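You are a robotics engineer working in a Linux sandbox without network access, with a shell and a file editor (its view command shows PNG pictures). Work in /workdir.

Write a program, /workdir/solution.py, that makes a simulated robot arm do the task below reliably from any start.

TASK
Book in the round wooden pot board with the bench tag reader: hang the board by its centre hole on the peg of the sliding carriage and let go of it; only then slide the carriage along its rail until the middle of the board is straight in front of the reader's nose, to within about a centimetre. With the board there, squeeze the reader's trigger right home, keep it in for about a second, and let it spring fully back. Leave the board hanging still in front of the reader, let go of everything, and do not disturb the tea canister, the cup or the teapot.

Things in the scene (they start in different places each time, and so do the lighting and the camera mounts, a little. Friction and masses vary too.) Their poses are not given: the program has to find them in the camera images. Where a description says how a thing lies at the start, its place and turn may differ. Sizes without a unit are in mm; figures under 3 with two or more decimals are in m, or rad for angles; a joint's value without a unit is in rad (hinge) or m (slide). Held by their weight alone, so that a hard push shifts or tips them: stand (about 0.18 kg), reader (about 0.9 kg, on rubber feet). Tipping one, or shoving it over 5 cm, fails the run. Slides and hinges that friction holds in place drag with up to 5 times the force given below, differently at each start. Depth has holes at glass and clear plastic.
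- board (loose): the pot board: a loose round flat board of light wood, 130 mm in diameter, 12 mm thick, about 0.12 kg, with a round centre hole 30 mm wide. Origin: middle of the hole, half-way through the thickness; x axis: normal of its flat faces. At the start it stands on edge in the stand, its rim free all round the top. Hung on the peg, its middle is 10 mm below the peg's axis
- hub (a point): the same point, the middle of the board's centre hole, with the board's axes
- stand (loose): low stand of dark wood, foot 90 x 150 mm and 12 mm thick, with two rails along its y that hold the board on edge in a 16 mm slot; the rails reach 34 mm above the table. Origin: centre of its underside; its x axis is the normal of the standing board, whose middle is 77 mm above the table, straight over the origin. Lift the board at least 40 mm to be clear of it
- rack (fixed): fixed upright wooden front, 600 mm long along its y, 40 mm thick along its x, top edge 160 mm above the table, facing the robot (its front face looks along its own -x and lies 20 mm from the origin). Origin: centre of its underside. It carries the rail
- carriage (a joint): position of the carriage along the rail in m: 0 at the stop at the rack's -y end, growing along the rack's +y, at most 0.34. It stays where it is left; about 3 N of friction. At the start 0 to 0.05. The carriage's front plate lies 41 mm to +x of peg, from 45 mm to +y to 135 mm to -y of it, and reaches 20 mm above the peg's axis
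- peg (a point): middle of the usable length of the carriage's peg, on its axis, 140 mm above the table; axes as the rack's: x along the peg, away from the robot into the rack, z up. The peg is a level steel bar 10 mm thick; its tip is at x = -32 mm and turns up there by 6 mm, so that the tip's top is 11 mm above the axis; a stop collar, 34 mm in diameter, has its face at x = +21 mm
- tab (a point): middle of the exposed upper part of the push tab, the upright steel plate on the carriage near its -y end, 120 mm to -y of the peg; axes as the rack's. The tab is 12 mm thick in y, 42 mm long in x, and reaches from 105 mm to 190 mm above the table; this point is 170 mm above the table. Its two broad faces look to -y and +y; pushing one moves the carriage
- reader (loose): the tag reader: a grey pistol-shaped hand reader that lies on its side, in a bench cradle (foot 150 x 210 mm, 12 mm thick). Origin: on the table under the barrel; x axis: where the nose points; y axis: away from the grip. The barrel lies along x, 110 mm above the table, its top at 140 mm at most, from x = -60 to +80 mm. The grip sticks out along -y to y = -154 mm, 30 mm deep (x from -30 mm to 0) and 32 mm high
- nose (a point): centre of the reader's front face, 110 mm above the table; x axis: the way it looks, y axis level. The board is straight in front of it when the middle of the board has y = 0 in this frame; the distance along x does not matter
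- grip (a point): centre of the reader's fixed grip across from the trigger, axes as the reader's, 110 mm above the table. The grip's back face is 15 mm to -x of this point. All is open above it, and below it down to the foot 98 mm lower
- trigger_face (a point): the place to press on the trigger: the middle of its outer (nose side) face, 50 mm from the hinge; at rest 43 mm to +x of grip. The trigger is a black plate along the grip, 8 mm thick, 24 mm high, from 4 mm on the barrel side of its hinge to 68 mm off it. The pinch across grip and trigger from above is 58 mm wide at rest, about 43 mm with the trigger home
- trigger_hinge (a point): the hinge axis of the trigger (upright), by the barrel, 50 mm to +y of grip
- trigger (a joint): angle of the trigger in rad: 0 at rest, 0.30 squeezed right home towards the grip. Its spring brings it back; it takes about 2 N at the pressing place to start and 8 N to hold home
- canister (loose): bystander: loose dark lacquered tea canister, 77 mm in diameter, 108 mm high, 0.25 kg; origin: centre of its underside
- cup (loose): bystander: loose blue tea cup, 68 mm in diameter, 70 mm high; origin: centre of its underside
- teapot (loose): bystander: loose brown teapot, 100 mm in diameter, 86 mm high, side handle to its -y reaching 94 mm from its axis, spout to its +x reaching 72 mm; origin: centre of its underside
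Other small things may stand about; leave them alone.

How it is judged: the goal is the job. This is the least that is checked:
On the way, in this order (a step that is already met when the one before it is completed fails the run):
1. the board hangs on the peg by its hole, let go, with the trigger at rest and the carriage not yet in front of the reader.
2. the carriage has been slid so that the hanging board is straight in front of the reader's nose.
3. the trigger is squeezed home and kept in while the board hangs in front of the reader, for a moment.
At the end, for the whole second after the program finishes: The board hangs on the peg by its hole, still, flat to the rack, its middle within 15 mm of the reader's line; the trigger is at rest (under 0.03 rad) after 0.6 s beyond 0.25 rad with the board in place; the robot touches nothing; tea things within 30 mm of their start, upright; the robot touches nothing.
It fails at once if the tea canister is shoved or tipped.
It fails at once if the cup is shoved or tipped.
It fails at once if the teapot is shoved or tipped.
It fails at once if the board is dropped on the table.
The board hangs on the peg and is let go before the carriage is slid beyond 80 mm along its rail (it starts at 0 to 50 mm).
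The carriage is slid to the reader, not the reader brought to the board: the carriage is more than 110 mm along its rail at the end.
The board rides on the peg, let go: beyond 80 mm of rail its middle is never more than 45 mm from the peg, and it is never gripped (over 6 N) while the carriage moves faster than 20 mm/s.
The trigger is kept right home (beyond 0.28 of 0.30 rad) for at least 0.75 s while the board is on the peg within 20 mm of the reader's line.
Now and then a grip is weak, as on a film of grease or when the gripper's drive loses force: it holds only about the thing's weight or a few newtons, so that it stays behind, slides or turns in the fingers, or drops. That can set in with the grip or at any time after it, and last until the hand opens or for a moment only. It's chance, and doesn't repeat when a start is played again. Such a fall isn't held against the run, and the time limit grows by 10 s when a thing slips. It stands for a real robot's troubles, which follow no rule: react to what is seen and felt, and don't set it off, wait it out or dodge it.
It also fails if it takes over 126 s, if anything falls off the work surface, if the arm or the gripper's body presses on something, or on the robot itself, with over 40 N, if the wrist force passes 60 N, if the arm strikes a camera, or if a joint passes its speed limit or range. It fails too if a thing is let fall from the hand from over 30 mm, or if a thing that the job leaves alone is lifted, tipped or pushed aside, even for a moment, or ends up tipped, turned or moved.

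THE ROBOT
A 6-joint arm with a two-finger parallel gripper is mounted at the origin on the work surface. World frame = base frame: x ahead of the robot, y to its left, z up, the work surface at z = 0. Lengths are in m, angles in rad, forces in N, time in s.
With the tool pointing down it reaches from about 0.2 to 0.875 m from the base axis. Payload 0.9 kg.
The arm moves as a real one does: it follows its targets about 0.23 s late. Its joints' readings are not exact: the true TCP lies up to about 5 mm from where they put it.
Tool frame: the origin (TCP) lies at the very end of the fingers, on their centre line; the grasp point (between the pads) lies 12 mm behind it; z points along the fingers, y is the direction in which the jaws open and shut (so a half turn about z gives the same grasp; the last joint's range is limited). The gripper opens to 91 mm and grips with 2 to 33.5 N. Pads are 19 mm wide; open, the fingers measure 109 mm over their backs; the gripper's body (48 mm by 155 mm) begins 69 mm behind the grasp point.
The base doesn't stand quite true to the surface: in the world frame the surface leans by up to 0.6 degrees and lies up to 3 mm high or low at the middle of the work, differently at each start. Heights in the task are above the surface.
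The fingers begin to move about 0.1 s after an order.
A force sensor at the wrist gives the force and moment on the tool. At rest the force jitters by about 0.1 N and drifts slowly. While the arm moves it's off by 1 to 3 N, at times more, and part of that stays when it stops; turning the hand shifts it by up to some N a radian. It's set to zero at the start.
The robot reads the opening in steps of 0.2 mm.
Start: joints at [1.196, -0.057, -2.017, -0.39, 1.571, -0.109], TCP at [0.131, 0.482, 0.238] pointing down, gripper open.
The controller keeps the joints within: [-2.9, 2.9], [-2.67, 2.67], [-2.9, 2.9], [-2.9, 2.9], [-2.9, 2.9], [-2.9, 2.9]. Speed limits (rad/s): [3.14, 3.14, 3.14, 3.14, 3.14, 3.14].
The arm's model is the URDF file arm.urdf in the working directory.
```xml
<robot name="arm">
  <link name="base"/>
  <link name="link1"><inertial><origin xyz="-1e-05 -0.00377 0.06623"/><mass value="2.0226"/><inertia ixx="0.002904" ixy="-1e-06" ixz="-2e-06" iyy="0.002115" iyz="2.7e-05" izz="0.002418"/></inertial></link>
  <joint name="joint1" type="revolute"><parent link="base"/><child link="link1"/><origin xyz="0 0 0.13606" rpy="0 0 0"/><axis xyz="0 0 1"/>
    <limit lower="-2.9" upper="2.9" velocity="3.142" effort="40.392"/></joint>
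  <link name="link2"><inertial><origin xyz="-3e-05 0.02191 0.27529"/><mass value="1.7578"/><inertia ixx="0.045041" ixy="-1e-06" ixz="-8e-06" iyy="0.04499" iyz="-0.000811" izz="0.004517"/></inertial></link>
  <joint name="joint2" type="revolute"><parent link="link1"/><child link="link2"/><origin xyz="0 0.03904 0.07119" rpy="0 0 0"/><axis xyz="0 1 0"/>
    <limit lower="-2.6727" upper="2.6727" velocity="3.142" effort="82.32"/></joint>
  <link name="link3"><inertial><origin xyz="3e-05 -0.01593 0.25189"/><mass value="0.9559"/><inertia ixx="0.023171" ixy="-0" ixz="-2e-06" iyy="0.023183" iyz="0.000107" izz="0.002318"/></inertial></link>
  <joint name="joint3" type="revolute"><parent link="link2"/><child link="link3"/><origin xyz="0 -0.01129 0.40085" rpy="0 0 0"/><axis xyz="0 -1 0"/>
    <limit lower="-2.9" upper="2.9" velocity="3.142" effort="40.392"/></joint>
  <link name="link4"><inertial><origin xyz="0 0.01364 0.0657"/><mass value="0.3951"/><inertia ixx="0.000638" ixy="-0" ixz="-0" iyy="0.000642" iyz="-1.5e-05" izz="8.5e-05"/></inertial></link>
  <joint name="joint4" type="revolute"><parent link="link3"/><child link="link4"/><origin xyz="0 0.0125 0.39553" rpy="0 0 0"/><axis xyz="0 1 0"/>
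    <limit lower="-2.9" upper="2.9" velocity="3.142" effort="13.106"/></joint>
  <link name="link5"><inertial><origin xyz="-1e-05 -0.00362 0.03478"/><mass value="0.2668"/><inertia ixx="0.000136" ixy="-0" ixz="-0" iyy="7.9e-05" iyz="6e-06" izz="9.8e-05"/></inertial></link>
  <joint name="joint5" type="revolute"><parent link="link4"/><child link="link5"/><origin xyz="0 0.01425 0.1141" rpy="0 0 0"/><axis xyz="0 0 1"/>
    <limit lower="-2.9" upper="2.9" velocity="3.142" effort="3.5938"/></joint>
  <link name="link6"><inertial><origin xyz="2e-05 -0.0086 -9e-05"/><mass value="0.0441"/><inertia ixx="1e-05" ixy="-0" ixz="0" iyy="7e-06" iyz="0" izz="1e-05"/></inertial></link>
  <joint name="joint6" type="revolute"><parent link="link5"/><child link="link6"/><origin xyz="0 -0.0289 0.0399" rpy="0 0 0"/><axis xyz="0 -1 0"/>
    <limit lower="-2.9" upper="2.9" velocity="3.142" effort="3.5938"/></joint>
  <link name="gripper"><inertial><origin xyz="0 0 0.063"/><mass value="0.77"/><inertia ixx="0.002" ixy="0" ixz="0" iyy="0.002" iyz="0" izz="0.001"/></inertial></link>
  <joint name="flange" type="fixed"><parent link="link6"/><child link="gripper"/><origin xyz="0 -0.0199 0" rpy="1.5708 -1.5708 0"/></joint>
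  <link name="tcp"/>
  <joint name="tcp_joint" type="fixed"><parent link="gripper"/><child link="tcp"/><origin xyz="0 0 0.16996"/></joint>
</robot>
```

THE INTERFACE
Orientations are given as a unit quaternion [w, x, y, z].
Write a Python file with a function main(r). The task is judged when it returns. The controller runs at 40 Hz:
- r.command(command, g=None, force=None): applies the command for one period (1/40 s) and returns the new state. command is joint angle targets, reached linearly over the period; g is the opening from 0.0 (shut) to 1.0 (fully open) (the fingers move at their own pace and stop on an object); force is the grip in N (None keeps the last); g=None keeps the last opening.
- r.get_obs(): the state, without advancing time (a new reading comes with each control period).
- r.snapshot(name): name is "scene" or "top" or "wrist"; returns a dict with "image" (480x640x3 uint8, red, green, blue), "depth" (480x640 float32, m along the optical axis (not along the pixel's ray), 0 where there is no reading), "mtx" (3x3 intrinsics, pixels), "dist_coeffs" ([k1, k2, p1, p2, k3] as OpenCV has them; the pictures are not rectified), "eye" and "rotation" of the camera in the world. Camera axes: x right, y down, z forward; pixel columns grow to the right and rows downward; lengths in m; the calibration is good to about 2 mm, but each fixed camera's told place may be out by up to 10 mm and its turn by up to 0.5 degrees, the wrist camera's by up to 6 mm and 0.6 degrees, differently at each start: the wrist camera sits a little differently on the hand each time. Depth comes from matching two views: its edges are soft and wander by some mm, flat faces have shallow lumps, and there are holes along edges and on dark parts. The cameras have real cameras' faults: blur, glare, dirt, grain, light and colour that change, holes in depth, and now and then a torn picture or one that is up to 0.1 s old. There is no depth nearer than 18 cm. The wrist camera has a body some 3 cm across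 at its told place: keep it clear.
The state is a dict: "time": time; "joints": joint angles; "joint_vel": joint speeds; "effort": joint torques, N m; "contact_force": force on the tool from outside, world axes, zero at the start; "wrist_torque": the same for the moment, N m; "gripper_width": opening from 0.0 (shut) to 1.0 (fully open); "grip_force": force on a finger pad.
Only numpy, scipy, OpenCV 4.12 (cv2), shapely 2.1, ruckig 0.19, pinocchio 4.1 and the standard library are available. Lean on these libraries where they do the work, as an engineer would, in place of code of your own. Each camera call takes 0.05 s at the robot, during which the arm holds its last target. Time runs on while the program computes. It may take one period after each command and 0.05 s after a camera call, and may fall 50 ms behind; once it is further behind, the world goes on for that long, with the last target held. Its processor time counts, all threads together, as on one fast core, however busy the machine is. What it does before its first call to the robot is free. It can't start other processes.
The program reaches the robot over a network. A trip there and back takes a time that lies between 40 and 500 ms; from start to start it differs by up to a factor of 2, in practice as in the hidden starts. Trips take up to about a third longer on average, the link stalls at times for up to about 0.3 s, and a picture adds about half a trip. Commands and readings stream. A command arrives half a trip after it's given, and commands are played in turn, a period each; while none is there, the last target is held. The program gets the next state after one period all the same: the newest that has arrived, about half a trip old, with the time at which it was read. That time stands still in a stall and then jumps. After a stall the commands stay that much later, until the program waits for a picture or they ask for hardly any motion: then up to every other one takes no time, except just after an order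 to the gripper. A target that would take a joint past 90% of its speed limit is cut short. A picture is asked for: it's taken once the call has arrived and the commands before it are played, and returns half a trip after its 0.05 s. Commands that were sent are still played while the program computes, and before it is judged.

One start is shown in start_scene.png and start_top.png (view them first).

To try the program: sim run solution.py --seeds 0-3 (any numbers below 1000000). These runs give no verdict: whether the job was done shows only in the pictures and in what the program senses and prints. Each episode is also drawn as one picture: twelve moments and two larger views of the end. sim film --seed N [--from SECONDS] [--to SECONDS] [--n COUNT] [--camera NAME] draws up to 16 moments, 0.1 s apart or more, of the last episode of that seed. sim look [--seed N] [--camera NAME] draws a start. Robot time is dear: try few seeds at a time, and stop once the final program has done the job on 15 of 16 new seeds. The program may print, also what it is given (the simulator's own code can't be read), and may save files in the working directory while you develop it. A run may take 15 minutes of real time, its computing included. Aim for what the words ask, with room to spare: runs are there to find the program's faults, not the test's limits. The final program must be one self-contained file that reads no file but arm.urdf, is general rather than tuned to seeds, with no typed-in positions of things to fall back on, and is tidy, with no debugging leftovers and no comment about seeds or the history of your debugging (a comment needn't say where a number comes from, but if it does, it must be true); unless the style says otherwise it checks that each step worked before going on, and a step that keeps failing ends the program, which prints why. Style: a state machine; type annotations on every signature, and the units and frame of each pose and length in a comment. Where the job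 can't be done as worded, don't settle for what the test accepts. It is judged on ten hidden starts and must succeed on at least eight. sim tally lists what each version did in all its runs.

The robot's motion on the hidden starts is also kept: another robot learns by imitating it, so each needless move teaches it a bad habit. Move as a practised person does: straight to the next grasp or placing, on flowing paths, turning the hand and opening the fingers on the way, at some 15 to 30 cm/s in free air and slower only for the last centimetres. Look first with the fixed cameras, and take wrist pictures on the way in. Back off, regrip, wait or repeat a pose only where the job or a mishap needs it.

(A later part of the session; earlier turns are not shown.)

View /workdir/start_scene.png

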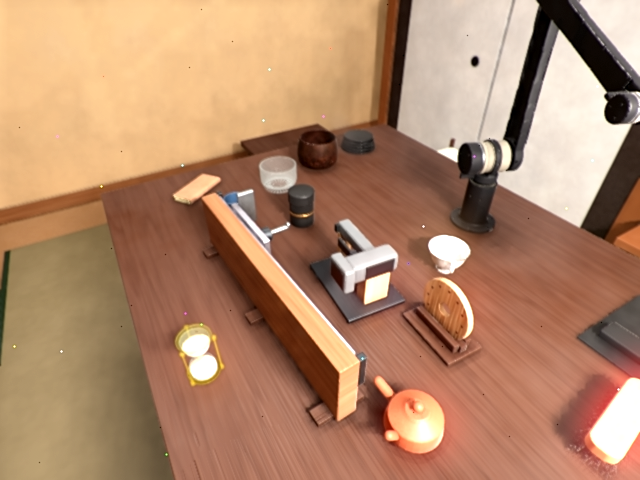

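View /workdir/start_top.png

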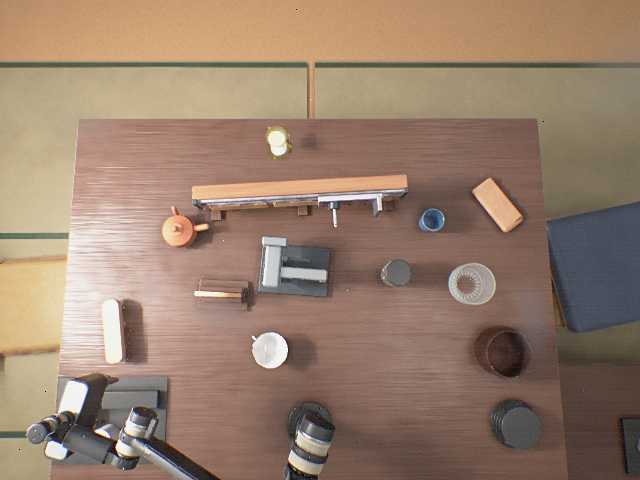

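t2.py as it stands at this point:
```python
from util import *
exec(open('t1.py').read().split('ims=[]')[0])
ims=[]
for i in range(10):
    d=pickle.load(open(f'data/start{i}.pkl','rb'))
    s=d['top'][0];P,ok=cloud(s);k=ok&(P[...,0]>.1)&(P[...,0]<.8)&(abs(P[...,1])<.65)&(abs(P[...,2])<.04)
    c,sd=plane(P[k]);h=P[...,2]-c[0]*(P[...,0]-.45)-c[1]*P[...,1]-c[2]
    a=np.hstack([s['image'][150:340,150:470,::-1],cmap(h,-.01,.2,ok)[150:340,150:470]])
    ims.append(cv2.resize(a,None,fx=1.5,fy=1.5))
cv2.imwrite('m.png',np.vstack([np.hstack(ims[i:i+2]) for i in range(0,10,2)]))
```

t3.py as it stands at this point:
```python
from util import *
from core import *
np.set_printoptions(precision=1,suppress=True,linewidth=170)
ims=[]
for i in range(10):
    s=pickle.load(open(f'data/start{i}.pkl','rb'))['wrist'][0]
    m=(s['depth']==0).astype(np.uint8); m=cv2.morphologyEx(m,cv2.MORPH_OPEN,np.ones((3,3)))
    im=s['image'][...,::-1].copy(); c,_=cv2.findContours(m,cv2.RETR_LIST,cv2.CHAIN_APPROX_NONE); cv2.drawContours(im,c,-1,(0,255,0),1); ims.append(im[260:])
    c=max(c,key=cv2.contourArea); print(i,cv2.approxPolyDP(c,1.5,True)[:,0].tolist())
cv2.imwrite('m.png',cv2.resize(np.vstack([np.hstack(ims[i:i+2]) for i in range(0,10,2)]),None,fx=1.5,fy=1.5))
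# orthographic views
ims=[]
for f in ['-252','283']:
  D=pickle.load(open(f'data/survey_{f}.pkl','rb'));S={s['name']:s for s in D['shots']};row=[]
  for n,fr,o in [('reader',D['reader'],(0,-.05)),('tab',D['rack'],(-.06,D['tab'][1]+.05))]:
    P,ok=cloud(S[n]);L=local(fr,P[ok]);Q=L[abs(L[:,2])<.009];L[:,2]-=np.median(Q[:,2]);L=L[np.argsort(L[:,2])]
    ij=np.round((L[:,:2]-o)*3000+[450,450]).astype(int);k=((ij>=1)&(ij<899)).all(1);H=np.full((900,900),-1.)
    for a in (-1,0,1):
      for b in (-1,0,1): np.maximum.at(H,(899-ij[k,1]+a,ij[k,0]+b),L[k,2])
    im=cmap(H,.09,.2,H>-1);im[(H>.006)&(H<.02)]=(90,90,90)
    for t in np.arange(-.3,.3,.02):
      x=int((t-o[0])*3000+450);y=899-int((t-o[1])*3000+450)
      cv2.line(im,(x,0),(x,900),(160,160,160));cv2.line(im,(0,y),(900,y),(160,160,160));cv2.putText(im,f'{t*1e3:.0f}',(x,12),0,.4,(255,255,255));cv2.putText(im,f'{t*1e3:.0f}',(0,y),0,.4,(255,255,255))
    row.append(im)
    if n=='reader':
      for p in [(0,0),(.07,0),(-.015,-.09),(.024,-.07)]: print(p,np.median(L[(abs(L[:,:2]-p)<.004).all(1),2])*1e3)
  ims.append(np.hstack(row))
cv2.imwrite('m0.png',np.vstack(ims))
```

```bash
cd /workdir; cat > solution.py <<'E'
"""Book in the pot board: hang it on the peg, slide it in front of the reader, pull the trigger.

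Lengths are in m, angles in rad, forces in N and times in s, unless a comment says mm.
A pose is [x, y, z, yaw] in the world (base) frame, unless a comment names another frame.
The hand always points down. At yaw 0 its jaws close along world x and its camera is on the +y side.
Heights are above the table. The things' own frames are those of the task description.
"""
from __future__ import annotations

from collections import Counter
from dataclasses import dataclass
from enum import Enum, auto
from typing import Any, Callable, Sequence

import cv2
import numpy as np
import pinocchio as pin
from scipy.ndimage import map_coordinates
from scipy.optimize import least_squares, minimize
from scipy.spatial.transform import Rotation

Array = np.ndarray
Box = tuple[float, float, float, float]  # x from, x to, y from, y to; m, a thing's frame

# The robot.
PERIOD = 1 / 40            # s
MAX_OPENING = 0.091        # m
FINGER_HALF_WIDTH = 0.0095  # m, along tool x
STEREO_BASE = 0.050        # m along camera x, between the wrist camera's two views
WRIST_RANGE = 2.8          # rad, of the last joint, with some to spare
HAND_DOWN = np.array([[0.0, 1.0, 0.0], [1.0, 0.0, 0.0], [0.0, 0.0, -1.0]])  # tool axes at yaw 0

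# The things; m, each in its own frame.
BOARD_RADIUS = 0.065
BOARD_THICKNESS = 0.012
STANDING_HUB = 0.077       # height of the board's middle in the stand
PEG_HEIGHT = 0.140
PEG_IN_RACK_X = -0.086
HUNG_DROP = 0.010          # hung board's middle below the peg's axis
TAB_X, TAB_Y, TAB_HALF, TAB_TOP = 0.021, -0.120, 0.006, 0.190  # x and y in the peg's frame
GRIP_BACK_X, GRIP_Y = -0.030, -0.084                           # reader's frame
PINCH_AT_REST, PINCH_HOME = 0.058, 0.045                       # across grip and trigger

# How the job is done.
FAST, MEDIUM, SLOW, CREEP = 0.28, 0.16, 0.07, 0.035  # m/s
TURN_RATE = 1.2            # rad/s
GRASP_ABOVE_HUB = 0.033    # m, fingertips above the board's middle
BOARD_GRIP, TRIGGER_GRIP = 30.0, 22.0  # N
LINE_TOLERANCE = 0.006     # m, board's middle off the reader's line
MAX_FAILURES = 3           # of any one step


class StepFailed(Exception):
    """A step did not work; `resume` is the state to go on from, None for the same one."""

    def __init__(self, reason: str, resume: State | None = None) -> None:
        super().__init__(reason)
        self.resume = resume


# ---------------------------------------------------------------- geometry

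def turn(yaw: float) -> Array:
    """Rotation matrix about z."""
    c, s = np.cos(yaw), np.sin(yaw)
    return np.array([[c, -s, 0.0], [s, c, 0.0], [0.0, 0.0, 1.0]])


def to_world(frame: Array, points: Array | Sequence[float]) -> Array:
    """Points (m) given in the frame at pose `frame`, in the world."""
    return frame[:3] + np.asarray(points) @ turn(frame[3]).T


def to_frame(frame: Array, points: Array) -> Array:
    """World points (m) in the frame at pose `frame`."""
    return (points - frame[:3]) @ turn(frame[3])


def offset(frame: Array, x: float = 0.0, y: float = 0.0, z: float = 0.0) -> Array:
    """The pose `frame`, shifted along its own axes (m)."""
    return np.append(to_world(frame, [x, y, z]), frame[3])


def within(points: Array, box: Box) -> Array:
    """Which points lie over the box."""
    x, y = points[:, 0], points[:, 1]
    return (x > box[0]) & (x < box[1]) & (y > box[2]) & (y < box[3])


def travel_to_line(point: Array, reader: Array) -> float:
    """How far (m) the pose `point` must go along its own y to be on the reader's line."""
    return float(-to_frame(reader, point[:3])[1] / np.cos(point[3] - reader[3]))


@dataclass
class Outline:
    """Samples of a thing's top edges, in its frame: points (m) and outward normals."""
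    points: Array
    normals: Array

    @staticmethod
    def of(*edges: tuple[float, float, float, float, float]) -> Outline:
        """From edges (x0, y0, x1, y1, height) in mm that run clockwise, seen from above."""
        points, normals = [], []
        for x0, y0, x1, y1, height in edges:
            length = np.hypot(x1 - x0, y1 - y0)
            count = int(length / 2) + 1
            points.append(np.linspace([x0, y0, height], [x1, y1, height], count) / 1000)
            normals.append(np.tile([(y0 - y1) / length, (x1 - x0) / length, 0.0], (count, 1)))
        return Outline(np.vstack(points), np.vstack(normals))


READER_OUTLINE = Outline.of(
    (-60, -18, -60, 18, 134), (-54, 24, 50, 24, 134), (-35, -24, -54, -24, 134),
    (13, -24, 4, -24, 134), (50, -24, 36, -24, 134),
    (60, 34, 75, 34, 140), (80, 28, 80, -28, 140), (75, -34, 60, -34, 140),
    (0, -28, 0, -136, 126), (-4, -154, -26, -154, 126), (-30, -150, -30, -28, 126))
PEG_OUTLINE = Outline.of(
    (-28, 5, 17, 5, 142), (17, -5, -28, -5, 142), (-32, -2, -32, 2, 146))
TAB_OUTLINE = Outline.of(
    (3, -114, 38, -114, 190), (38, -126, 3, -126, 190))
PLATE_OUTLINE = Outline.of(
    (41, -108, 41, -22, 160), (41, 22, 41, 42, 160))
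COLLAR_OUTLINE = Outline.of(
    (21, -15, 21, -8, 150), (21, 8, 21, 15, 150), (24, 17, 37, 17, 140), (37, -17, 24, -17, 140))
RIM_OUTLINE = Outline.of((-6, -45, -6, 45, 0), (6, 45, 6, -45, 0))

# The open hand's edges as the wrist camera sees them; m, tool frame.
HAND_EDGES = np.vstack([np.linspace(a, b, n) for a, b, n in [
    ((7.2, -50, 0), (7.2, -52, 0), 6), ((7.2, 49, 0), (7.2, 51, 0), 6),  # fingertips
    ((-9.5, -45.6, -8), (-9.5, -45.6, -32), 12),                         # a pad
    ((9.5, 50.4, -6), (9.5, 52.55, -45), 12),                            # a finger's back
    ((18.85, -28, -87.1), (18.85, -5, -87.1), 12),                       # the body
    ((17.2, 55, -74), (17.2, 66, -74), 12)]]) / 1000                     # a finger's slide


def joined(*outlines: Outline) -> Outline:
    """Several outlines in one frame as one."""
    return Outline(np.vstack([o.points for o in outlines]), np.vstack([o.normals for o in outlines]))


# ---------------------------------------------------------------- pictures

class View:
    """One picture with its depth as world points, and the table found in it."""

    def __init__(self, shot: dict[str, Any], mount_error: Array | None = None) -> None:
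        """`mount_error`: the camera's true place (m) and turn (rad) in its told frame."""
        self.image, self.depth = shot["image"], shot["depth"]
        self.matrix = np.asarray(shot["mtx"], float)
        self.distortion = np.asarray(shot["dist_coeffs"], float)
        self.axes = Rotation.from_quat(np.roll(shot["rotation"], -1)).as_matrix()
        self.eye = np.asarray(shot["eye"], float)  # m, world
        if mount_error is not None:
            self.eye = self.eye + self.axes @ mount_error[:3]
            self.axes = self.axes @ Rotation.from_rotvec(mount_error[3:]).as_matrix()
        rows, cols = np.nonzero(self.depth[::6, ::6])
        self.table = self._fit_table(self.unproject(rows * 6, cols * 6))

    @staticmethod
    def _fit_table(points: Array) -> Array:
        """The table as z = [x, y, 1] . result (m, world)."""
        points = points[np.abs(points[:, 2]) < 0.04]
        if len(points) < 300:
            raise StepFailed("the table is not in the picture")
        basis = np.column_stack([points[:, :2], np.ones(len(points))])
        plane = np.array([0.0, 0.0, np.median(points[:, 2])])
        for band in (0.008, 0.006, 0.005, 0.004):
            near = np.abs(points[:, 2] - basis @ plane) < band
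            plane = np.linalg.lstsq(basis[near], points[near, 2], rcond=None)[0]
        return plane

    def table_z(self, points: Array) -> Array:
        """World z (m) of the table under world points."""
        return points[..., :2] @ self.table[:2] + self.table[2]

    def unproject(self, rows: Array, cols: Array) -> Array:
        """World points (m) of pixels that have depth."""
        if len(rows) == 0:
            return np.empty((0, 3))
        pixels = np.column_stack([cols, rows]).astype(np.float32)[:, None]
        rays = cv2.undistortPoints(pixels, self.matrix, self.distortion)[:, 0]
        seen = np.column_stack([rays, np.ones(len(rays))]) * self.depth[rows, cols, None]
        return self.eye + seen @ self.axes.T

    def project(self, points: Array) -> Array:
        """Pixel rows and columns (2 x N) of world points (m)."""
        pixels = cv2.projectPoints((points - self.eye) @ self.axes, np.zeros(3), np.zeros(3),
                                   self.matrix, self.distortion)[0]
        return pixels[:, 0, ::-1].T

    def raised(self, low: float, high: float) -> tuple[Array, Array]:
        """World points (m) between two heights above the table, and their heights (m)."""
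        rows, cols = np.ogrid[:self.depth.shape[0], :self.depth.shape[1]]
        (fx, _, cx), (_, fy, cy), _ = self.matrix
        up = np.append(-self.table[:2], 1.0) @ self.axes
        rough = self.eye[2] - self.table_z(self.eye) + self.depth * (
            up[0] * (cols - cx) / fx + up[1] * (rows - cy) / fy + up[2])
        points = self.unproject(*np.nonzero((self.depth > 0) & (rough > low - 0.005) & (rough < high + 0.005)))
        heights = points[:, 2] - self.table_z(points)
        keep = (heights > low) & (heights < high)
        return points[keep], heights[keep]

    def hand_mask(self) -> Array:
        """Pixels without depth that join the picture's bottom: the hand, its load and their shadow."""
        holes = cv2.morphologyEx((self.depth == 0).astype(np.uint8), cv2.MORPH_OPEN, np.ones((3, 3)))
        labels = cv2.connectedComponents(holes)[1]
        return (labels == labels[-1, labels.shape[1] // 2]).astype(np.uint8)


def edge_distance(mask: Array) -> Array:
    """Signed distance (cells) to the edge of a mask, negative inside."""
    inside = cv2.distanceTransform(mask, cv2.DIST_L2, 5)
    outside = cv2.distanceTransform(1 - mask, cv2.DIST_L2, 5)
    return cv2.GaussianBlur(np.where(mask > 0, 0.5 - inside, outside - 0.5), (0, 0), 1)


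def sample(field: Array, places: Array) -> Array:
    """A 2-d array read between its cells, at places (2 x N)."""
    return map_coordinates(field, places, order=1, mode="nearest", output=float)


def robust_fit(residuals: Callable[[Array], Array], start: Array, scales: Sequence[float]) -> Array:
    """Least squares that sets outliers aside, more strictly with each of `scales`."""
    for scale in scales:
        start = least_squares(residuals, start, loss="cauchy", f_scale=scale, max_nfev=15,
                              ftol=1e-4, xtol=1e-4).x
    return start


def fit_mount(view: View, tool: pin.SE3) -> Array:
    """The wrist camera's true place (m) and turn (rad) in its told frame, from the open hand's outline."""
    field = edge_distance(view.hand_mask())
    told = (HAND_EDGES @ tool.rotation.T + tool.translation - view.eye) @ view.axes
    spread = np.array([0.0025] * 3 + [0.0045] * 3)

    def residuals(error: Array) -> Array:
        place, tilt = np.split(error * spread, 2)
        seen = (told - place) @ Rotation.from_rotvec(tilt).as_matrix()
        return np.append(sample(field, view.project(view.eye + seen @ view.axes.T)), error)

    error = robust_fit(residuals, np.zeros(6), (30, 4, 1.5))
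    if np.mean(np.abs(residuals(error)[:-6]) < 1.5) < 0.75:
        raise StepFailed("the fingers' outline is not clear in the wrist picture")
    return error * spread


def search(view: View, points: Array, boxes: Sequence[Box], yaws: Array, name: str) -> Array:
    """Rough pose, on the table, at which `boxes` are best filled by `points` (m, world) with free room round them."""
    cell, margin = 0.005, 0.03
    if len(points) < 20:
        raise StepFailed(f"the {name} is not in the top picture")
    reach = np.ceil((np.abs(boxes).reshape(-1, 2, 2).max(axis=(0, 2)) + margin) / cell).astype(int)
    x, y = np.mgrid[-reach[0]:reach[0] + 1, -reach[1]:reach[1] + 1] * cell
    gap = np.min([np.max([b[0] - x, x - b[1], b[2] - y, y - b[3]], axis=0) for b in boxes], axis=0)
    inside, around = gap <= 1e-6, (gap > 0.008) & (gap < margin)
    kernel = (inside / inside.sum() - 2 * around / around.sum()).astype(np.float32)
    best_score, best = 0.35, None
    for yaw in yaws:
        cells = np.round(points @ turn(yaw)[:, :2] / cell).astype(int)
        corner = cells.min(axis=0) - 4
        grid = np.zeros(cells.max(axis=0) - corner + 5, np.float32)
        grid[tuple((cells - corner).T)] = 1
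        grid = cv2.morphologyEx(grid, cv2.MORPH_CLOSE, np.ones((3, 3)))
        _, score, _, (col, row) = cv2.minMaxLoc(cv2.filter2D(grid, -1, kernel, borderType=cv2.BORDER_CONSTANT))
        if score > best_score:
            best_score, best = score, np.append(turn(yaw)[:, :2] @ (corner + [row, col]) * cell, yaw)
    if best is None:
        raise StepFailed(f"the {name} is not found in the top picture")
    best[2] = view.table_z(best)
    return best


def fit_bright_edges(view: View, outline: Outline, guess: Array, yaw_reach: float) -> Array:
    """Pose near `guess` at which the picture is brighter inside the outline than just outside."""
    grey = cv2.medianBlur(cv2.cvtColor(view.image, cv2.COLOR_RGB2GRAY), 3).astype(np.float32)
    grey = cv2.GaussianBlur(grey, (0, 0), 0.7)
    straddle = np.vstack([outline.points - 0.003 * outline.normals, outline.points + 0.003 * outline.normals])
    pixels = view.project(to_world(guess, straddle))
    unit = np.diag([0.001, 0.001, 0.0, yaw_reach / 8])[[0, 1, 3]]
    flow = np.stack([view.project(to_world(guess + step, straddle)) - pixels for step in unit], axis=-1)

    def cost(steps: Array) -> Array:
        inner, outer = np.split(sample(grey, (pixels[..., None] + flow @ steps.reshape(3, -1))), 2)
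        return -np.tanh((inner - outer) / 60).mean(axis=0)

    trials = np.mgrid[-10:11:2, -10:11:2, -8:9:2].reshape(3, -1).astype(float)
    start = trials[:, np.argmin(cost(trials))]
    found = minimize(lambda steps: cost(steps)[0], start, method="Nelder-Mead", options={
        "initial_simplex": start + np.eye(4, 3), "xatol": 0.05, "fatol": 1e-3})
    return guess + found.x @ unit


def fit_outline(points: Array, outline: Outline, guess: Array, name: str, yaw_spread: float) -> Array:
    """Pose near `guess` at which the outline follows the edge of `points` (m, world) seen from above."""
    half = 220  # mm, one cell each
    cells = np.round(to_frame(guess, points)[:, :2] * 1000).astype(int) + half
    cells = cells[((cells >= 0) & (cells < 2 * half)).all(axis=1)]
    mask = np.zeros((2 * half, 2 * half), np.uint8)
    mask[tuple(cells.T)] = 1
    mask = cv2.morphologyEx(mask, cv2.MORPH_CLOSE, np.ones((3, 3)))
    mask = cv2.morphologyEx(mask, cv2.MORPH_OPEN, np.ones((3, 3)))
    for contour in cv2.findContours(mask, cv2.RETR_CCOMP, cv2.CHAIN_APPROX_SIMPLE)[0]:
        if cv2.contourArea(contour) < 150:
            cv2.fillPoly(mask, [contour], 1)
    field = edge_distance(mask)
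    edge, normals = outline.points[:, :2] * 1000, outline.normals[:, :2]

    shifts = np.mgrid[-20:21:2, -20:21:2].reshape(2, 1, -1)
    inner, outer = (sample(field, (edge + side * normals).T[..., None] + shifts + half) for side in (-3, 3))
    shift = shifts[:, 0, np.argmax((np.tanh(outer / 2) - np.tanh(inner / 2)).sum(axis=0))]

    def residuals(fit: Array) -> Array:  # x and y (mm), yaw (0.01 rad), swelling of the edge (mm)
        places = edge @ turn(fit[2] / 100)[:2, :2].T + fit[:2] + half
        return np.append(sample(field, places.T) + fit[3], [fit[2] / 100 / yaw_spread, fit[3] * 2])

    fit = robust_fit(residuals, np.append(shift, [0.0, 0.0]), (3, 1))
    if np.mean(np.abs(residuals(fit)[:-2]) < 2) < 0.55:
        raise StepFailed(f"the {name} is not where it should be in the wrist picture")
    return offset(guess, fit[0] / 1000, fit[1] / 1000) + [0, 0, 0, fit[2] / 100]


def fit_rim(points: Array, guess: Array) -> tuple[Array, float]:
    """Middle (m) of a board whose rim runs through 2-d `points` (m), and the share of them on it."""
    def residuals(middle: Array) -> Array:  # mm
        return np.linalg.norm(points * 1000 - middle, axis=1) - BOARD_RADIUS * 1000

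    middle = robust_fit(residuals, guess * 1000, (8, 2, 1))
    return middle / 1000, float(np.mean(np.abs(residuals(middle)) < 2))


# ---------------------------------------------------------------- finding the things

@dataclass
class Layout:
    """The scene as the top camera sees it; poses with z on the table."""
    stand: Array
    peg: Array
    reader: Array
    obstacles: Array  # x, y (m, world) and height (m) of all that stands in front of the rack

    def shift(self, by: Array) -> None:
        """Move everything by a world vector (m), to agree with what the wrist camera sees."""
        for pose in (self.stand, self.peg, self.reader):
            pose[:3] += by
        self.obstacles[:, :2] += by[:2]


def find_layout(view: View) -> Layout:
    """Find the standing board, the peg and the reader in the top picture."""
    points, heights = view.raised(0.05, 0.2)
    radius = np.hypot(points[:, 0], points[:, 1])
    reachable = (radius > 0.2) & (radius < 0.875) & (points[:, 0] > 0)
    points, heights = points[reachable], heights[reachable]

    rack = search(view, points[(heights > 0.145) & (heights < 0.18)], [(-0.03, 0.02, -0.3, 0.3)],
                  np.radians(np.arange(-20, 21, 2)), "rack")
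    in_rack = to_frame(rack, points)
    top = in_rack[within(in_rack, (-0.02, 0.05, -0.28, 0.28)) & (heights > 0.145)]
    strips = np.round(top[:, 1] / 0.02)
    back = [(strip * 0.02, np.percentile(top[strips == strip, 0], 90)) for strip in np.unique(strips)]
    slope, back_x = np.polyfit(*np.transpose(back), 1)
    rack = offset(rack, x=back_x - 0.016) - [0, 0, 0, slope]

    in_rack = to_frame(rack, points)
    ahead = in_rack[within(in_rack, (-0.13, -0.055, -0.3, 0.3)) & (heights > 0.1)]
    tab = in_rack[within(in_rack, (-0.095, -0.035, -0.3, 0.3)) & (heights > 0.168)]
    if len(tab) < 3:
        raise StepFailed("the carriage is not found in the top picture")
    peg_y = np.median(tab[:, 1]) - TAB_Y
    collar = ahead[np.abs(ahead[:, 1] - peg_y) < 0.03]
    peg = offset(rack, PEG_IN_RACK_X, np.median(collar[:, 1]) if len(collar) else peg_y)
    peg = fit_bright_edges(view, joined(PEG_OUTLINE, TAB_OUTLINE, PLATE_OUTLINE), peg, 0.0)

    free = ~within(in_rack, (-0.13, 1.0, -0.32, 0.32))
    tall = free & (heights > 0.092) & (heights < 0.155)
    reader = search(view, points[tall], [(-0.06, 0.08, -0.025, 0.025), (-0.03, 0.0, -0.154, 0.0)],
                    rack[3] + np.radians(np.arange(-24, 25, 3)), "reader")
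    reader = fit_bright_edges(view, READER_OUTLINE, reader, np.radians(4))

    tall &= ~within(to_frame(reader, points), (-0.08, 0.1, -0.175, 0.05))
    stand = search(view, points[tall], [(-0.005, 0.005, -0.05, 0.05)], np.radians(np.arange(-90, 90, 6)), "board")
    free &= ~within(to_frame(stand, points), (-0.025, 0.025, -0.08, 0.08))
    return Layout(stand, peg, reader, np.column_stack([points[free, :2], heights[free]]))


def find_board(view: View, guess: Array, hub_height: float) -> Array:
    """Pose of the middle of an upright board near `guess`, about `hub_height` (m) above the table."""
    points, _ = view.raised(hub_height + 0.02, hub_height + BOARD_RADIUS + 0.01)
    points = points[within(to_frame(guess, points), (-0.033, 0.033, -0.09, 0.09))]
    if len(points) < 300:
        raise StepFailed("the board is not in the wrist picture")
    middle = np.append(np.median(points[:, :2], axis=0), [view.table_z(guess) + hub_height, guess[3]])
    near = to_frame(middle, points)
    middle[3] -= np.polyfit(near[:, 1], near[:, 0], 1)[0]
    near = to_frame(middle, points[::4])
    (y, z), share = fit_rim(near[:, 1:], np.zeros(2))
    if share < 0.3 or abs(z) > 0.007:
        raise StepFailed("the board is not upright at its proper height")
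    return offset(middle, 0.0, y, z)


def find_standing_board(view: View, guess: Array) -> Array:
    """Pose of the middle of the board in its stand."""
    rough = find_board(view, guess, STANDING_HUB)
    points, _ = view.raised(STANDING_HUB + 0.035, STANDING_HUB + BOARD_RADIUS + 0.01)
    strip = fit_outline(points, RIM_OUTLINE, rough, "board", 0.2)
    return offset(strip, y=to_frame(strip, rough[:3])[1])


def find_held_board(view: View, tool: pin.SE3) -> Array:
    """Middle of the board in the fingers (m, tool frame).

    The board is too near for depth, but it hides part of the scene from the camera's second view.
    The lines of sight along the edge of that shadow graze its rim.
    """
    mask = view.hand_mask()
    fingertip = view.project(tool.act(np.array([0.02, 0.0, 0.0]))[None])[:, 0].astype(int)
    rows = np.nonzero(mask[:fingertip[0], fingertip[1]])[0]
    cols = np.array([np.max(np.nonzero(mask[row, :fingertip[1]] == 0)[0], initial=0) for row in rows], int)
    lit = view.depth[rows, cols] > 0
    if lit.sum() < 20:
        raise StepFailed("the board is not seen in the fingers")
    beyond = (view.unproject(rows[lit], cols[lit]) - tool.translation) @ tool.rotation
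    second_eye = tool.actInv(view.eye + STEREO_BASE * view.axes[:, 0])
    sight = beyond - second_eye
    rim = second_eye + sight * ((-BOARD_THICKNESS / 2 - second_eye[1]) / sight[:, 1:2])
    (x, z), share = fit_rim(rim[:, ::2], np.array([0.0, GRASP_ABOVE_HUB]))
    if share < 0.4:
        raise StepFailed("the board's rim is not clear in the fingers")
    return np.array([x, 0.0, z])


def find_peg(view: View, guess: Array) -> Array:
    """Pose of the peg near `guess`."""
    points, _ = view.raised(PEG_HEIGHT - 0.008, PEG_HEIGHT + 0.026)
    peg = fit_outline(points, joined(PEG_OUTLINE, COLLAR_OUTLINE, PLATE_OUTLINE), guess, "peg", 0.001)
    peg[2] = view.table_z(peg) + PEG_HEIGHT
    return peg


def find_reader(view: View, guess: Array) -> Array:
    """Pose of the reader near `guess`."""
    points, heights = view.raised(0.116, 0.146)
    tops = (heights > 0.127) | (to_frame(guess, points)[:, 1] < -0.005)
    reader = fit_outline(points[tops], READER_OUTLINE, guess, "reader", 0.05)
    reader[2] = view.table_z(reader)
    return reader


def trigger_is_back(view: View, reader: Array) -> bool:
    """Whether the trigger's free end is seen at its place of rest."""
    points = to_frame(reader, view.raised(0.112, 0.126)[0])
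    end = points[within(points, (0.003, 0.035, -0.098, -0.08))]
    return len(end) > 20 and bool(np.median(end[:, 0]) > 0.021)


# ---------------------------------------------------------------- moving

@dataclass
class Leg:
    """A straight stretch of a path."""
    pose: Array                   # of the TCP at its end
    speed: float                  # m/s
    opening: float | None = None  # m, ordered as it begins


class Arm:
    """The robot, moved by TCP poses."""

    def __init__(self, robot: Any) -> None:
        self.model = pin.buildModelFromUrdf("arm.urdf")
        self.data = self.model.createData()
        self.tcp = self.model.getFrameId("tcp")
        self.robot = robot
        self.state = robot.get_obs()
        self.joints = np.array(self.state["joints"])  # last target, rad
        tool = self.tool()
        self.target = np.append(tool.translation, np.arctan2(tool.rotation[1, 1], tool.rotation[0, 1]))

    @property
    def opening(self) -> float:
        """Between the pads, m."""
        return self.state["gripper_width"] * MAX_OPENING

    @property
    def force(self) -> Array:
        """On the hand from outside; N, world axes."""
        return np.asarray(self.state["contact_force"])

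    def tool(self, joints: Array | None = None) -> pin.SE3:
        """The tool frame in the world, at `joints` or else as last read."""
        joints = np.asarray(self.state["joints"]) if joints is None else joints
        pin.framesForwardKinematics(self.model, self.data, joints)
        return self.data.oMf[self.tcp].copy()

    def solve(self, pose: Array, joints: Array) -> Array:
        """Joint angles (rad) near `joints` that put the TCP at `pose`."""
        axes = turn(pose[3]) @ HAND_DOWN
        for _ in range(50):
            tool = self.tool(joints)
            error = np.append(pose[:3] - tool.translation, pin.log3(axes @ tool.rotation.T))
            if error @ error < 1e-11:
                break
            jacobian = pin.computeFrameJacobian(self.model, self.data, joints, self.tcp, pin.LOCAL_WORLD_ALIGNED)
            joints = joints + jacobian.T @ np.linalg.solve(jacobian @ jacobian.T + 1e-6 * np.eye(6), error)
        return joints

    def wrist_allows(self, pose: Array) -> bool:
        """Whether the last joint stays in its range on a straight way to `pose`."""
        joints = self.joints
        for between in np.linspace(self.target, pose, 12):
            joints = self.solve(between, joints)
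        return bool(abs(joints[5]) < WRIST_RANGE)

    def step(self, pose: Array, opening: float | None = None, grip: float | None = None) -> None:
        """Command a TCP pose, and perhaps an opening (m) and a grip (N), for one period."""
        self.target, self.joints = pose, self.solve(pose, self.joints)
        share = None if opening is None else opening / MAX_OPENING
        self.state = self.robot.command(self.joints, g=share, force=grip)

    def wait(self, seconds: float, until: Callable[[], bool] = lambda: False) -> bool:
        """Hold still until the condition is met, for `seconds` at most; whether it was met."""
        for _ in range(round(seconds / PERIOD)):
            if until():
                return True
            self.step(self.target)
        return until()

    def follow(self, *legs: Leg, stop: Callable[[], bool] = lambda: False, blend: float = 0.5) -> bool:
        """Run through the legs, rounding each corner over `blend` seconds; False if `stop` ended it."""
        poses, orders = [self.target], {}
        window = np.hanning(round(blend / PERIOD) + 2)[1:-1]
        for leg in legs:
            if leg.opening is not None:
                orders[len(poses) - 1 + (len(window) // 2 if len(poses) > 1 else 0)] = leg.opening
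            change = leg.pose - poses[-1]
            seconds = max(np.linalg.norm(change[:3]) / leg.speed, abs(change[3]) / TURN_RATE, PERIOD)
            poses.extend(np.linspace(poses[-1], leg.pose, round(seconds / PERIOD) + 1)[1:])
        padded = np.pad(poses[1:], ((0, len(window) - 1), (0, 0)), mode="edge") - self.target
        path = self.target + np.column_stack(
            [np.convolve(column, window / window.sum())[:len(padded)] for column in padded.T])
        for tick, pose in enumerate(path):
            if stop():
                return False
            self.step(pose, orders.get(tick))
        return True

    def felt(self, limit: float) -> Callable[[], bool]:
        """A test for the force on the hand changing by over `limit` (N) from what it is now."""
        before = self.force
        return lambda: bool(np.linalg.norm(self.force - before) > limit)


# ---------------------------------------------------------------- the job

class State(Enum):
    SURVEY = auto()
    GRASP = auto()
    CARRY = auto()
    HANG = auto()
    CHECK_HUNG = auto()
    SLIDE = auto()
    CHECK_LINE = auto()
    SQUEEZE = auto()
    LEAVE = auto()
    DONE = auto()


class Job:
    """The state machine. Each step checks its own result and returns the next state."""

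    def __init__(self, robot: Any) -> None:
        self.arm = Arm(robot)
        self.mount: Array | None = None  # wrist camera's true place (m) and turn (rad) in its told frame
        self.layout: Layout              # the top camera's estimates
        self.peg: Array                  # pose of the peg
        self.board: Array                # pose of the hanging board's middle
        self.reader: Array               # pose of the reader
        self.travel = 0.0                # m along the rail that the carriage still has to go

    def run(self) -> None:
        """Work through the states, until the job is done or a step has failed too often."""
        steps = {State.SURVEY: self.survey, State.GRASP: self.grasp, State.CARRY: self.carry,
                 State.HANG: self.hang, State.CHECK_HUNG: self.check_hung, State.SLIDE: self.slide,
                 State.CHECK_LINE: self.check_line, State.SQUEEZE: self.squeeze, State.LEAVE: self.leave}
        state, failures = State.SURVEY, Counter()
        while state is not State.DONE:
            try:
                state = steps[state]()
            except StepFailed as failure:
                failures[state] += 1
                print(f"{self.arm.state['time']:.1f} s, {state.name}: {failure}")
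                if failures[state] > MAX_FAILURES:
                    print(f"Giving up: {state.name} keeps failing.")
                    return
                state = failure.resume or state
        print(f"Booked in after {self.arm.state['time']:.1f} s.")

    def look(self) -> View:
        """A wrist picture, once the arm has caught up with its target."""
        self.arm.wait(0.25)
        shot = self.arm.robot.snapshot("wrist")
        self.arm.state = self.arm.robot.get_obs()
        return View(shot, self.mount)

    def board_is_lost(self) -> bool:
        """Whether the fingers have shut on nothing."""
        return self.arm.opening < BOARD_THICKNESS / 2

    def survey(self) -> State:
        """Find the things, and see from the fingers how the wrist camera sits."""
        self.layout = find_layout(View(self.arm.robot.snapshot("top")))
        if self.mount is None:
            self.mount = fit_mount(View(self.arm.robot.snapshot("wrist")), self.arm.tool())
        return State.GRASP

    def grasp(self) -> State:
        """Pinch the top of the standing board."""
        arm, stand = self.arm, self.layout.stand
        if not arm.wrist_allows(offset(stand, z=0.2) + [0, 0, 0, 0.08]):
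            stand[3] -= np.pi
        arm.follow(Leg(offset(stand, y=-0.015, z=0.23), FAST, opening=0.05))
        hub = find_standing_board(self.look(), stand)
        self.layout.shift(offset(hub, z=-STANDING_HUB)[:3] - stand[:3])
        if not arm.follow(Leg(offset(hub, z=0.1), MEDIUM), Leg(offset(hub, z=0.055), MEDIUM),
                          Leg(offset(hub, z=GRASP_ABOVE_HUB), SLOW), stop=arm.felt(10)):
            arm.follow(Leg(offset(arm.target, z=0.06), MEDIUM))
            raise StepFailed("the fingers met something on the way down")
        arm.step(arm.target, 0.0, BOARD_GRIP)
        firm = arm.wait(1.4, until=lambda: arm.state["grip_force"] > 0.7 * BOARD_GRIP)
        if not firm or abs(arm.opening - BOARD_THICKNESS) > 0.003:
            arm.step(arm.target, 0.05)
            arm.wait(0.3)
            raise StepFailed("the board is not firmly between the fingers")
        return State.CARRY

    def carrying_path(self, end: Array) -> list[Leg]:
        """From the stand to the TCP pose `end`: clear of the rack, and over what stands between."""
        start, peg = self.arm.target, self.layout.peg
        hanging = GRASP_ABOVE_HUB + BOARD_RADIUS + 0.03  # m under the TCP, with room to spare
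        back = min(0.0, to_frame(peg, end[:3])[0] - 0.01 - to_frame(peg, start[:3])[0])
        line = np.linspace(start + np.append(turn(peg[3])[:, 0] * back, 0.0), end, 21)
        obstacles = self.layout.obstacles
        near = np.linalg.norm(line[:, None, :2] - obstacles[:, :2], axis=2) < BOARD_RADIUS + 0.03
        needed = peg[2] + hanging + np.max(near * obstacles[:, 2], axis=1, initial=0.0)
        if abs(end[3] - start[3]) > np.pi / 3:
            needed = np.maximum(needed, peg[2] + hanging + TAB_TOP)
        blocked = np.nonzero(needed > end[2])[0]
        first, last = np.min(blocked, initial=5), np.max(blocked, initial=12)
        rise, fall = line[first].copy(), line[last].copy()
        rise[2] = fall[2] = max(needed.max(), end[2] + 0.01)
        fall[3] = end[3]
        return [Leg(offset(start, z=0.015), SLOW), Leg(offset(start, z=0.06), MEDIUM),
                Leg(rise, FAST), Leg(fall, FAST), Leg(end, MEDIUM)]

    def before_peg(self, peg_on_table: Array) -> Array:
        """TCP pose from which the wrist camera sees both the held board and the peg."""
        return offset(peg_on_table, x=-0.062, z=PEG_HEIGHT + GRASP_ABOVE_HUB + 0.025)

    def carry(self) -> State:
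        """Lift the board out of the stand and bring it before the peg."""
        arm = self.arm
        if not arm.follow(*self.carrying_path(self.before_peg(self.layout.peg)), stop=self.board_is_lost):
            raise StepFailed("the board slipped out of the fingers", State.GRASP)
        return State.HANG

    def hang(self) -> State:
        """Thread the hole over the peg's tip, set the board down on the peg and open the fingers."""
        arm = self.arm
        view = self.look()
        if self.board_is_lost():
            raise StepFailed("the board slipped out of the fingers", State.GRASP)
        self.peg = find_peg(view, self.layout.peg)
        self.travel = travel_to_line(self.layout.peg, self.layout.reader)
        self.layout.shift(offset(self.peg, z=-PEG_HEIGHT)[:3] - self.layout.peg[:3])
        held = HAND_DOWN @ find_held_board(view, arm.tool(arm.joints))  # m from the TCP, peg's axes
        level = offset(self.peg, *-held)  # TCP pose with the board's middle at the peg's origin
        tip_rise = 0.003                  # m, middle of the upturned tip above the peg's axis
        if not arm.follow(Leg(offset(level, x=-0.054, z=tip_rise), SLOW), Leg(offset(level, x=-0.014, z=tip_rise), 0.045),
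                          Leg(offset(level, x=0.0, z=-0.002), CREEP), Leg(offset(level, x=0.001, z=-HUNG_DROP), CREEP),
                          stop=arm.felt(7)):
            depth = to_frame(level, arm.tool().translation)[0]
            if depth < -0.012:
                arm.follow(Leg(offset(level, x=-0.056, z=tip_rise), SLOW),
                           Leg(self.before_peg(self.layout.peg), SLOW), blend=0.2)
                raise StepFailed("the board met the peg's tip")
        arm.wait(0.15)
        arm.step(arm.target, 0.034)
        if not arm.wait(1.5, until=lambda: arm.opening > 0.02):
            print("The fingers are slow to open.")
        self.board = offset(self.peg, z=-HUNG_DROP)
        return State.CHECK_HUNG

    def check_hung(self) -> State:
        """On the way to the tab, see that the board hangs on the peg."""
        arm = self.arm
        above_tab = offset(self.peg, TAB_X - 0.003, TAB_Y - 0.027, 0.1)
        if np.linalg.norm(arm.target - above_tab) > 0.01:
            arm.follow(Leg(offset(arm.target, y=-0.02, z=0.05), MEDIUM), Leg(above_tab, FAST, opening=0.0))
        board = find_board(self.look(), self.board, PEG_HEIGHT - HUNG_DROP)
        if abs(to_frame(self.peg, board[:3])[1]) > 0.01:
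            raise StepFailed("the board does not hang under the peg")
        return State.SLIDE

    def slide(self) -> State:
        """Push the tab with the side of the shut fingers until the peg is on the reader's line."""
        arm, way = self.arm, np.sign(self.travel)
        touch = offset(self.peg, TAB_X - 0.003, TAB_Y - way * (TAB_HALF + FINGER_HALF_WIDTH), 0.028)
        beside = offset(touch, y=-way * 0.01)
        distance = abs(self.travel)
        push = [Leg(offset(touch, y=way * min(0.004, distance)), CREEP),
                Leg(offset(touch, y=way * max(distance - 0.008, min(0.004, distance))), MEDIUM),
                Leg(offset(touch, y=self.travel), CREEP)]
        if arm.opening > 0.01 or way < 0:
            arm.follow(Leg(offset(beside, z=0.06), FAST, opening=0.0))
        pushed = arm.follow(Leg(offset(beside, z=0.02), MEDIUM), Leg(beside, SLOW), *push, stop=arm.felt(35))
        moved = to_frame(touch, arm.target[:3])[1] if pushed else to_frame(touch, arm.tool().translation)[1]
        moved = way * max(0.0, way * moved)
        self.peg, self.board = offset(self.peg, y=moved), offset(self.board, y=moved)
        self.reader = self.layout.reader
        arm.wait(0.2)
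        clear = offset(arm.target, y=-way * 0.006, z=0.04)
        between = offset(self.peg, x=-0.11, y=-0.07, z=0.13)
        arm.follow(Leg(offset(arm.target, y=-way * 0.005, z=0.005), SLOW), Leg(clear, MEDIUM),
                   Leg(between, FAST, opening=0.076))
        return State.CHECK_LINE

    def check_line(self) -> State:
        """On the way to the trigger, see that the board is in front of the reader's nose."""
        view = self.look()
        self.reader = find_reader(view, self.reader)
        self.board = find_board(view, self.board, PEG_HEIGHT - HUNG_DROP)
        self.board[3] = self.peg[3]
        self.travel = travel_to_line(self.board, self.reader)
        if abs(self.travel) > LINE_TOLERANCE:
            self.peg = offset(self.peg, y=to_frame(self.peg, self.board[:3])[1])
            raise StepFailed(f"the board is {self.travel * 1000:.0f} mm off the reader's line", State.SLIDE)
        return State.SQUEEZE

    def pinch_pose(self, width: float) -> Array:
        """TCP pose at which fingers `width` (m) apart touch the back of the reader's grip."""
        return offset(self.reader, GRIP_BACK_X + width / 2, GRIP_Y, 0.098)

    def work_trigger(self, start: float, end: float) -> None:
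        """Change the opening (m) while the hand shifts to keep the rear finger on the grip's back."""
        ticks, arm_lead = 24, 5  # the arm follows its orders later than the fingers do
        for tick in range(1, ticks + arm_lead + 1):
            hand, fingers = start + (end - start) * np.sin(
                np.pi / 2 * np.clip([tick / ticks, (tick - arm_lead) / ticks], 0, 1)) ** 2
            self.arm.step(self.pinch_pose(np.clip(hand, PINCH_HOME, PINCH_AT_REST)), fingers, TRIGGER_GRIP)

    def squeeze(self) -> State:
        """Pinch grip and trigger, keep the trigger home for a second and let it back."""
        arm, wide = self.arm, 0.072
        astride = self.pinch_pose(PINCH_AT_REST)
        if np.linalg.norm(arm.target - astride) > 0.01 and not arm.follow(
                Leg(offset(astride, z=0.075), FAST, opening=wide), Leg(offset(astride, z=0.03), MEDIUM),
                Leg(astride, SLOW), stop=arm.felt(10)):
            arm.follow(Leg(offset(astride, z=0.15), MEDIUM))
            self.reader = find_reader(self.look(), self.reader)
            raise StepFailed("the fingers met something on the way down")
        self.work_trigger(wide, PINCH_HOME - 0.008)

        def is_home() -> bool:
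            return arm.state["grip_force"] > 0.65 * TRIGGER_GRIP and abs(arm.opening - PINCH_HOME) < 0.004

        kept = arm.wait(1.2, until=is_home)
        since = arm.state["time"]
        kept = kept and arm.wait(3.0, until=lambda: not is_home() or arm.state["time"] > since + 0.85) and is_home()
        self.work_trigger(PINCH_HOME - 0.003, wide)
        if not kept:
            raise StepFailed("the trigger did not stay home")
        return State.LEAVE

    def leave(self) -> State:
        """Lift the hand clear, and see that the trigger is back and the reader still faces the board."""
        self.arm.follow(Leg(offset(self.pinch_pose(PINCH_AT_REST), z=0.13), MEDIUM))
        view = self.look()
        self.reader = find_reader(view, self.reader)
        if not trigger_is_back(view, self.reader):
            raise StepFailed("the trigger has not sprung back")
        print(f"The board is {travel_to_line(self.board, self.reader) * 1000:.1f} mm off the reader's line.")
        return State.DONE


def main(r: Any) -> None:
    """Do the job with the robot `r`."""
    Job(r).run()
E
cat > t5.py <<'E'
import pickle,time,numpy as np,cv2,solution as S
from solution import *
cv2.setNumThreads(1)
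np.set_printoptions(precision=1,suppress=True,linewidth=170)
def mm(p): return p*[1e3,1e3,1e3,180/np.pi]
def arm(o):
    class R:
        def get_obs(s): return o
    return Arm(R())
M={};ims=[]
for i in range(10):
    d=pickle.load(open(f'data/start{i}.pkl','rb'))
    t=time.process_time();M[i]=fit_mount(View(d['wrist'][0]),arm(d['obs']).tool());t1=time.process_time()-t
    for s in d['top']:
        t=time.process_time();v=View(s);L=find_layout(v);t=time.process_time()-t
        print(i,mm(L.stand),mm(L.peg),mm(L.reader),round(travel_to_line(L.peg,L.reader)*1e3,1),M[i][:3]*1e3,round(t,2),round(t1,2))
    im=cv2.resize(s['image'][...,::-1],None,fx=3,fy=3,interpolation=cv2.INTER_CUBIC)
    for o,p in [(READER_OUTLINE,L.reader),(joined(PEG_OUTLINE,TAB_OUTLINE,PLATE_OUTLINE),L.peg),(RIM_OUTLINE,offset(L.stand,z=.135))]:
        for r,c in np.round(v.project(to_world(p,o.points)).T*3+1).astype(int): im[r,c]=(0,255,0)
    ims.append(im[500:1000,420:1380])
cv2.imwrite('m.png',np.vstack([np.hstack(ims[i:i+2]) for i in range(2,10,2)]))
for i,f in enumerate(['-252','283']):
    D=pickle.load(open(f'data/survey_{f}.pkl','rb'));L=find_layout(View(D['top']));print('top',mm(L.stand),mm(L.peg),mm(L.reader),travel_to_line(L.peg,L.reader))
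    for s in D['shots'][:11]:
        t=time.process_time();v=View(s,M[i]);n=s['name']
        try:
            if n in('reader','both'): R=find_reader(v,L.reader);print(n,mm(R),trigger_is_back(v,R),end=' ')
            if n in('board','boardlow'): print(n,mm(find_standing_board(v,L.stand)),v.table_z(L.stand)*1e3,end=' ')
            if n in('tab','peg','held','held_hi'): P=find_peg(v,L.peg);print(n,mm(P),travel_to_line(P,R),end=' ')
            if n in('held','held_hi','lifted','grasp'): print(n,find_held_board(v,arm(s['obs']).tool())*1e3,mm(s['goal']),end=' ')
        except StepFailed as e: print(n,e,end=' ')
        print(round(time.process_time()-t,2))
E
OMP_NUM_THREADS=1 OPENBLAS_NUM_THREADS=1 python3 t5.py
```

View /workdir/m.png

```text
0 [ 503.5 -252.     1.6   30. ] [619.3 -52.2   1.3   3.1] [430.2 169.4   5.1  -1.1] 218.6 [ 4.1 -1.4  1. ] 1.59 0.34
0 [ 501.2 -253.     1.7   24. ] [619.3 -52.2   1.6   3.1] [430.2 169.4   5.2  -1.1] 218.5 [ 4.1 -1.4  1. ] 0.86 0.34
1 [462.2 275.9  10.1 -24. ] [584.1 -99.5   7.2  -3.6] [470.4  98.8   8.8   3.8] 207.2 [-1.5 -2.1  1.5] 0.81 0.05
1 [464.2 280.4  10.1 -24. ] [584.1 -99.5   7.2  -3.6] [470.4  98.8   8.7   3.8] 207.1 [-1.5 -2.1  1.5] 0.79 0.05
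2 [ 562.9 -243.3   -2.1   12. ] [615.8 -23.4  -3.8  -3.5] [427.6 208.2  -1.6  -5.5] 212.7 [ 1.1  3.7 -3.8] 1.22 0.04
Traceback (most recent call last):
  File "/workdir/t5.py", line 15, in <module>
    t=time.process_time();v=View(s);L=find_layout(v);t=time.process_time()-t
                                      ~~~~~~~~~~~^^^
  File "/workdir/solution.py", line 382, in find_layout
    stand = search(view, points[tall], [(-0.005, 0.005, -0.05, 0.05)], np.radians(np.arange(-90, 90, 6)), "board")
  File "/workdir/solution.py", line 269, in search
    raise StepFailed(f"the {name} is not found in the top picture")
solution.StepFailed: the board is not found in the top picture
```

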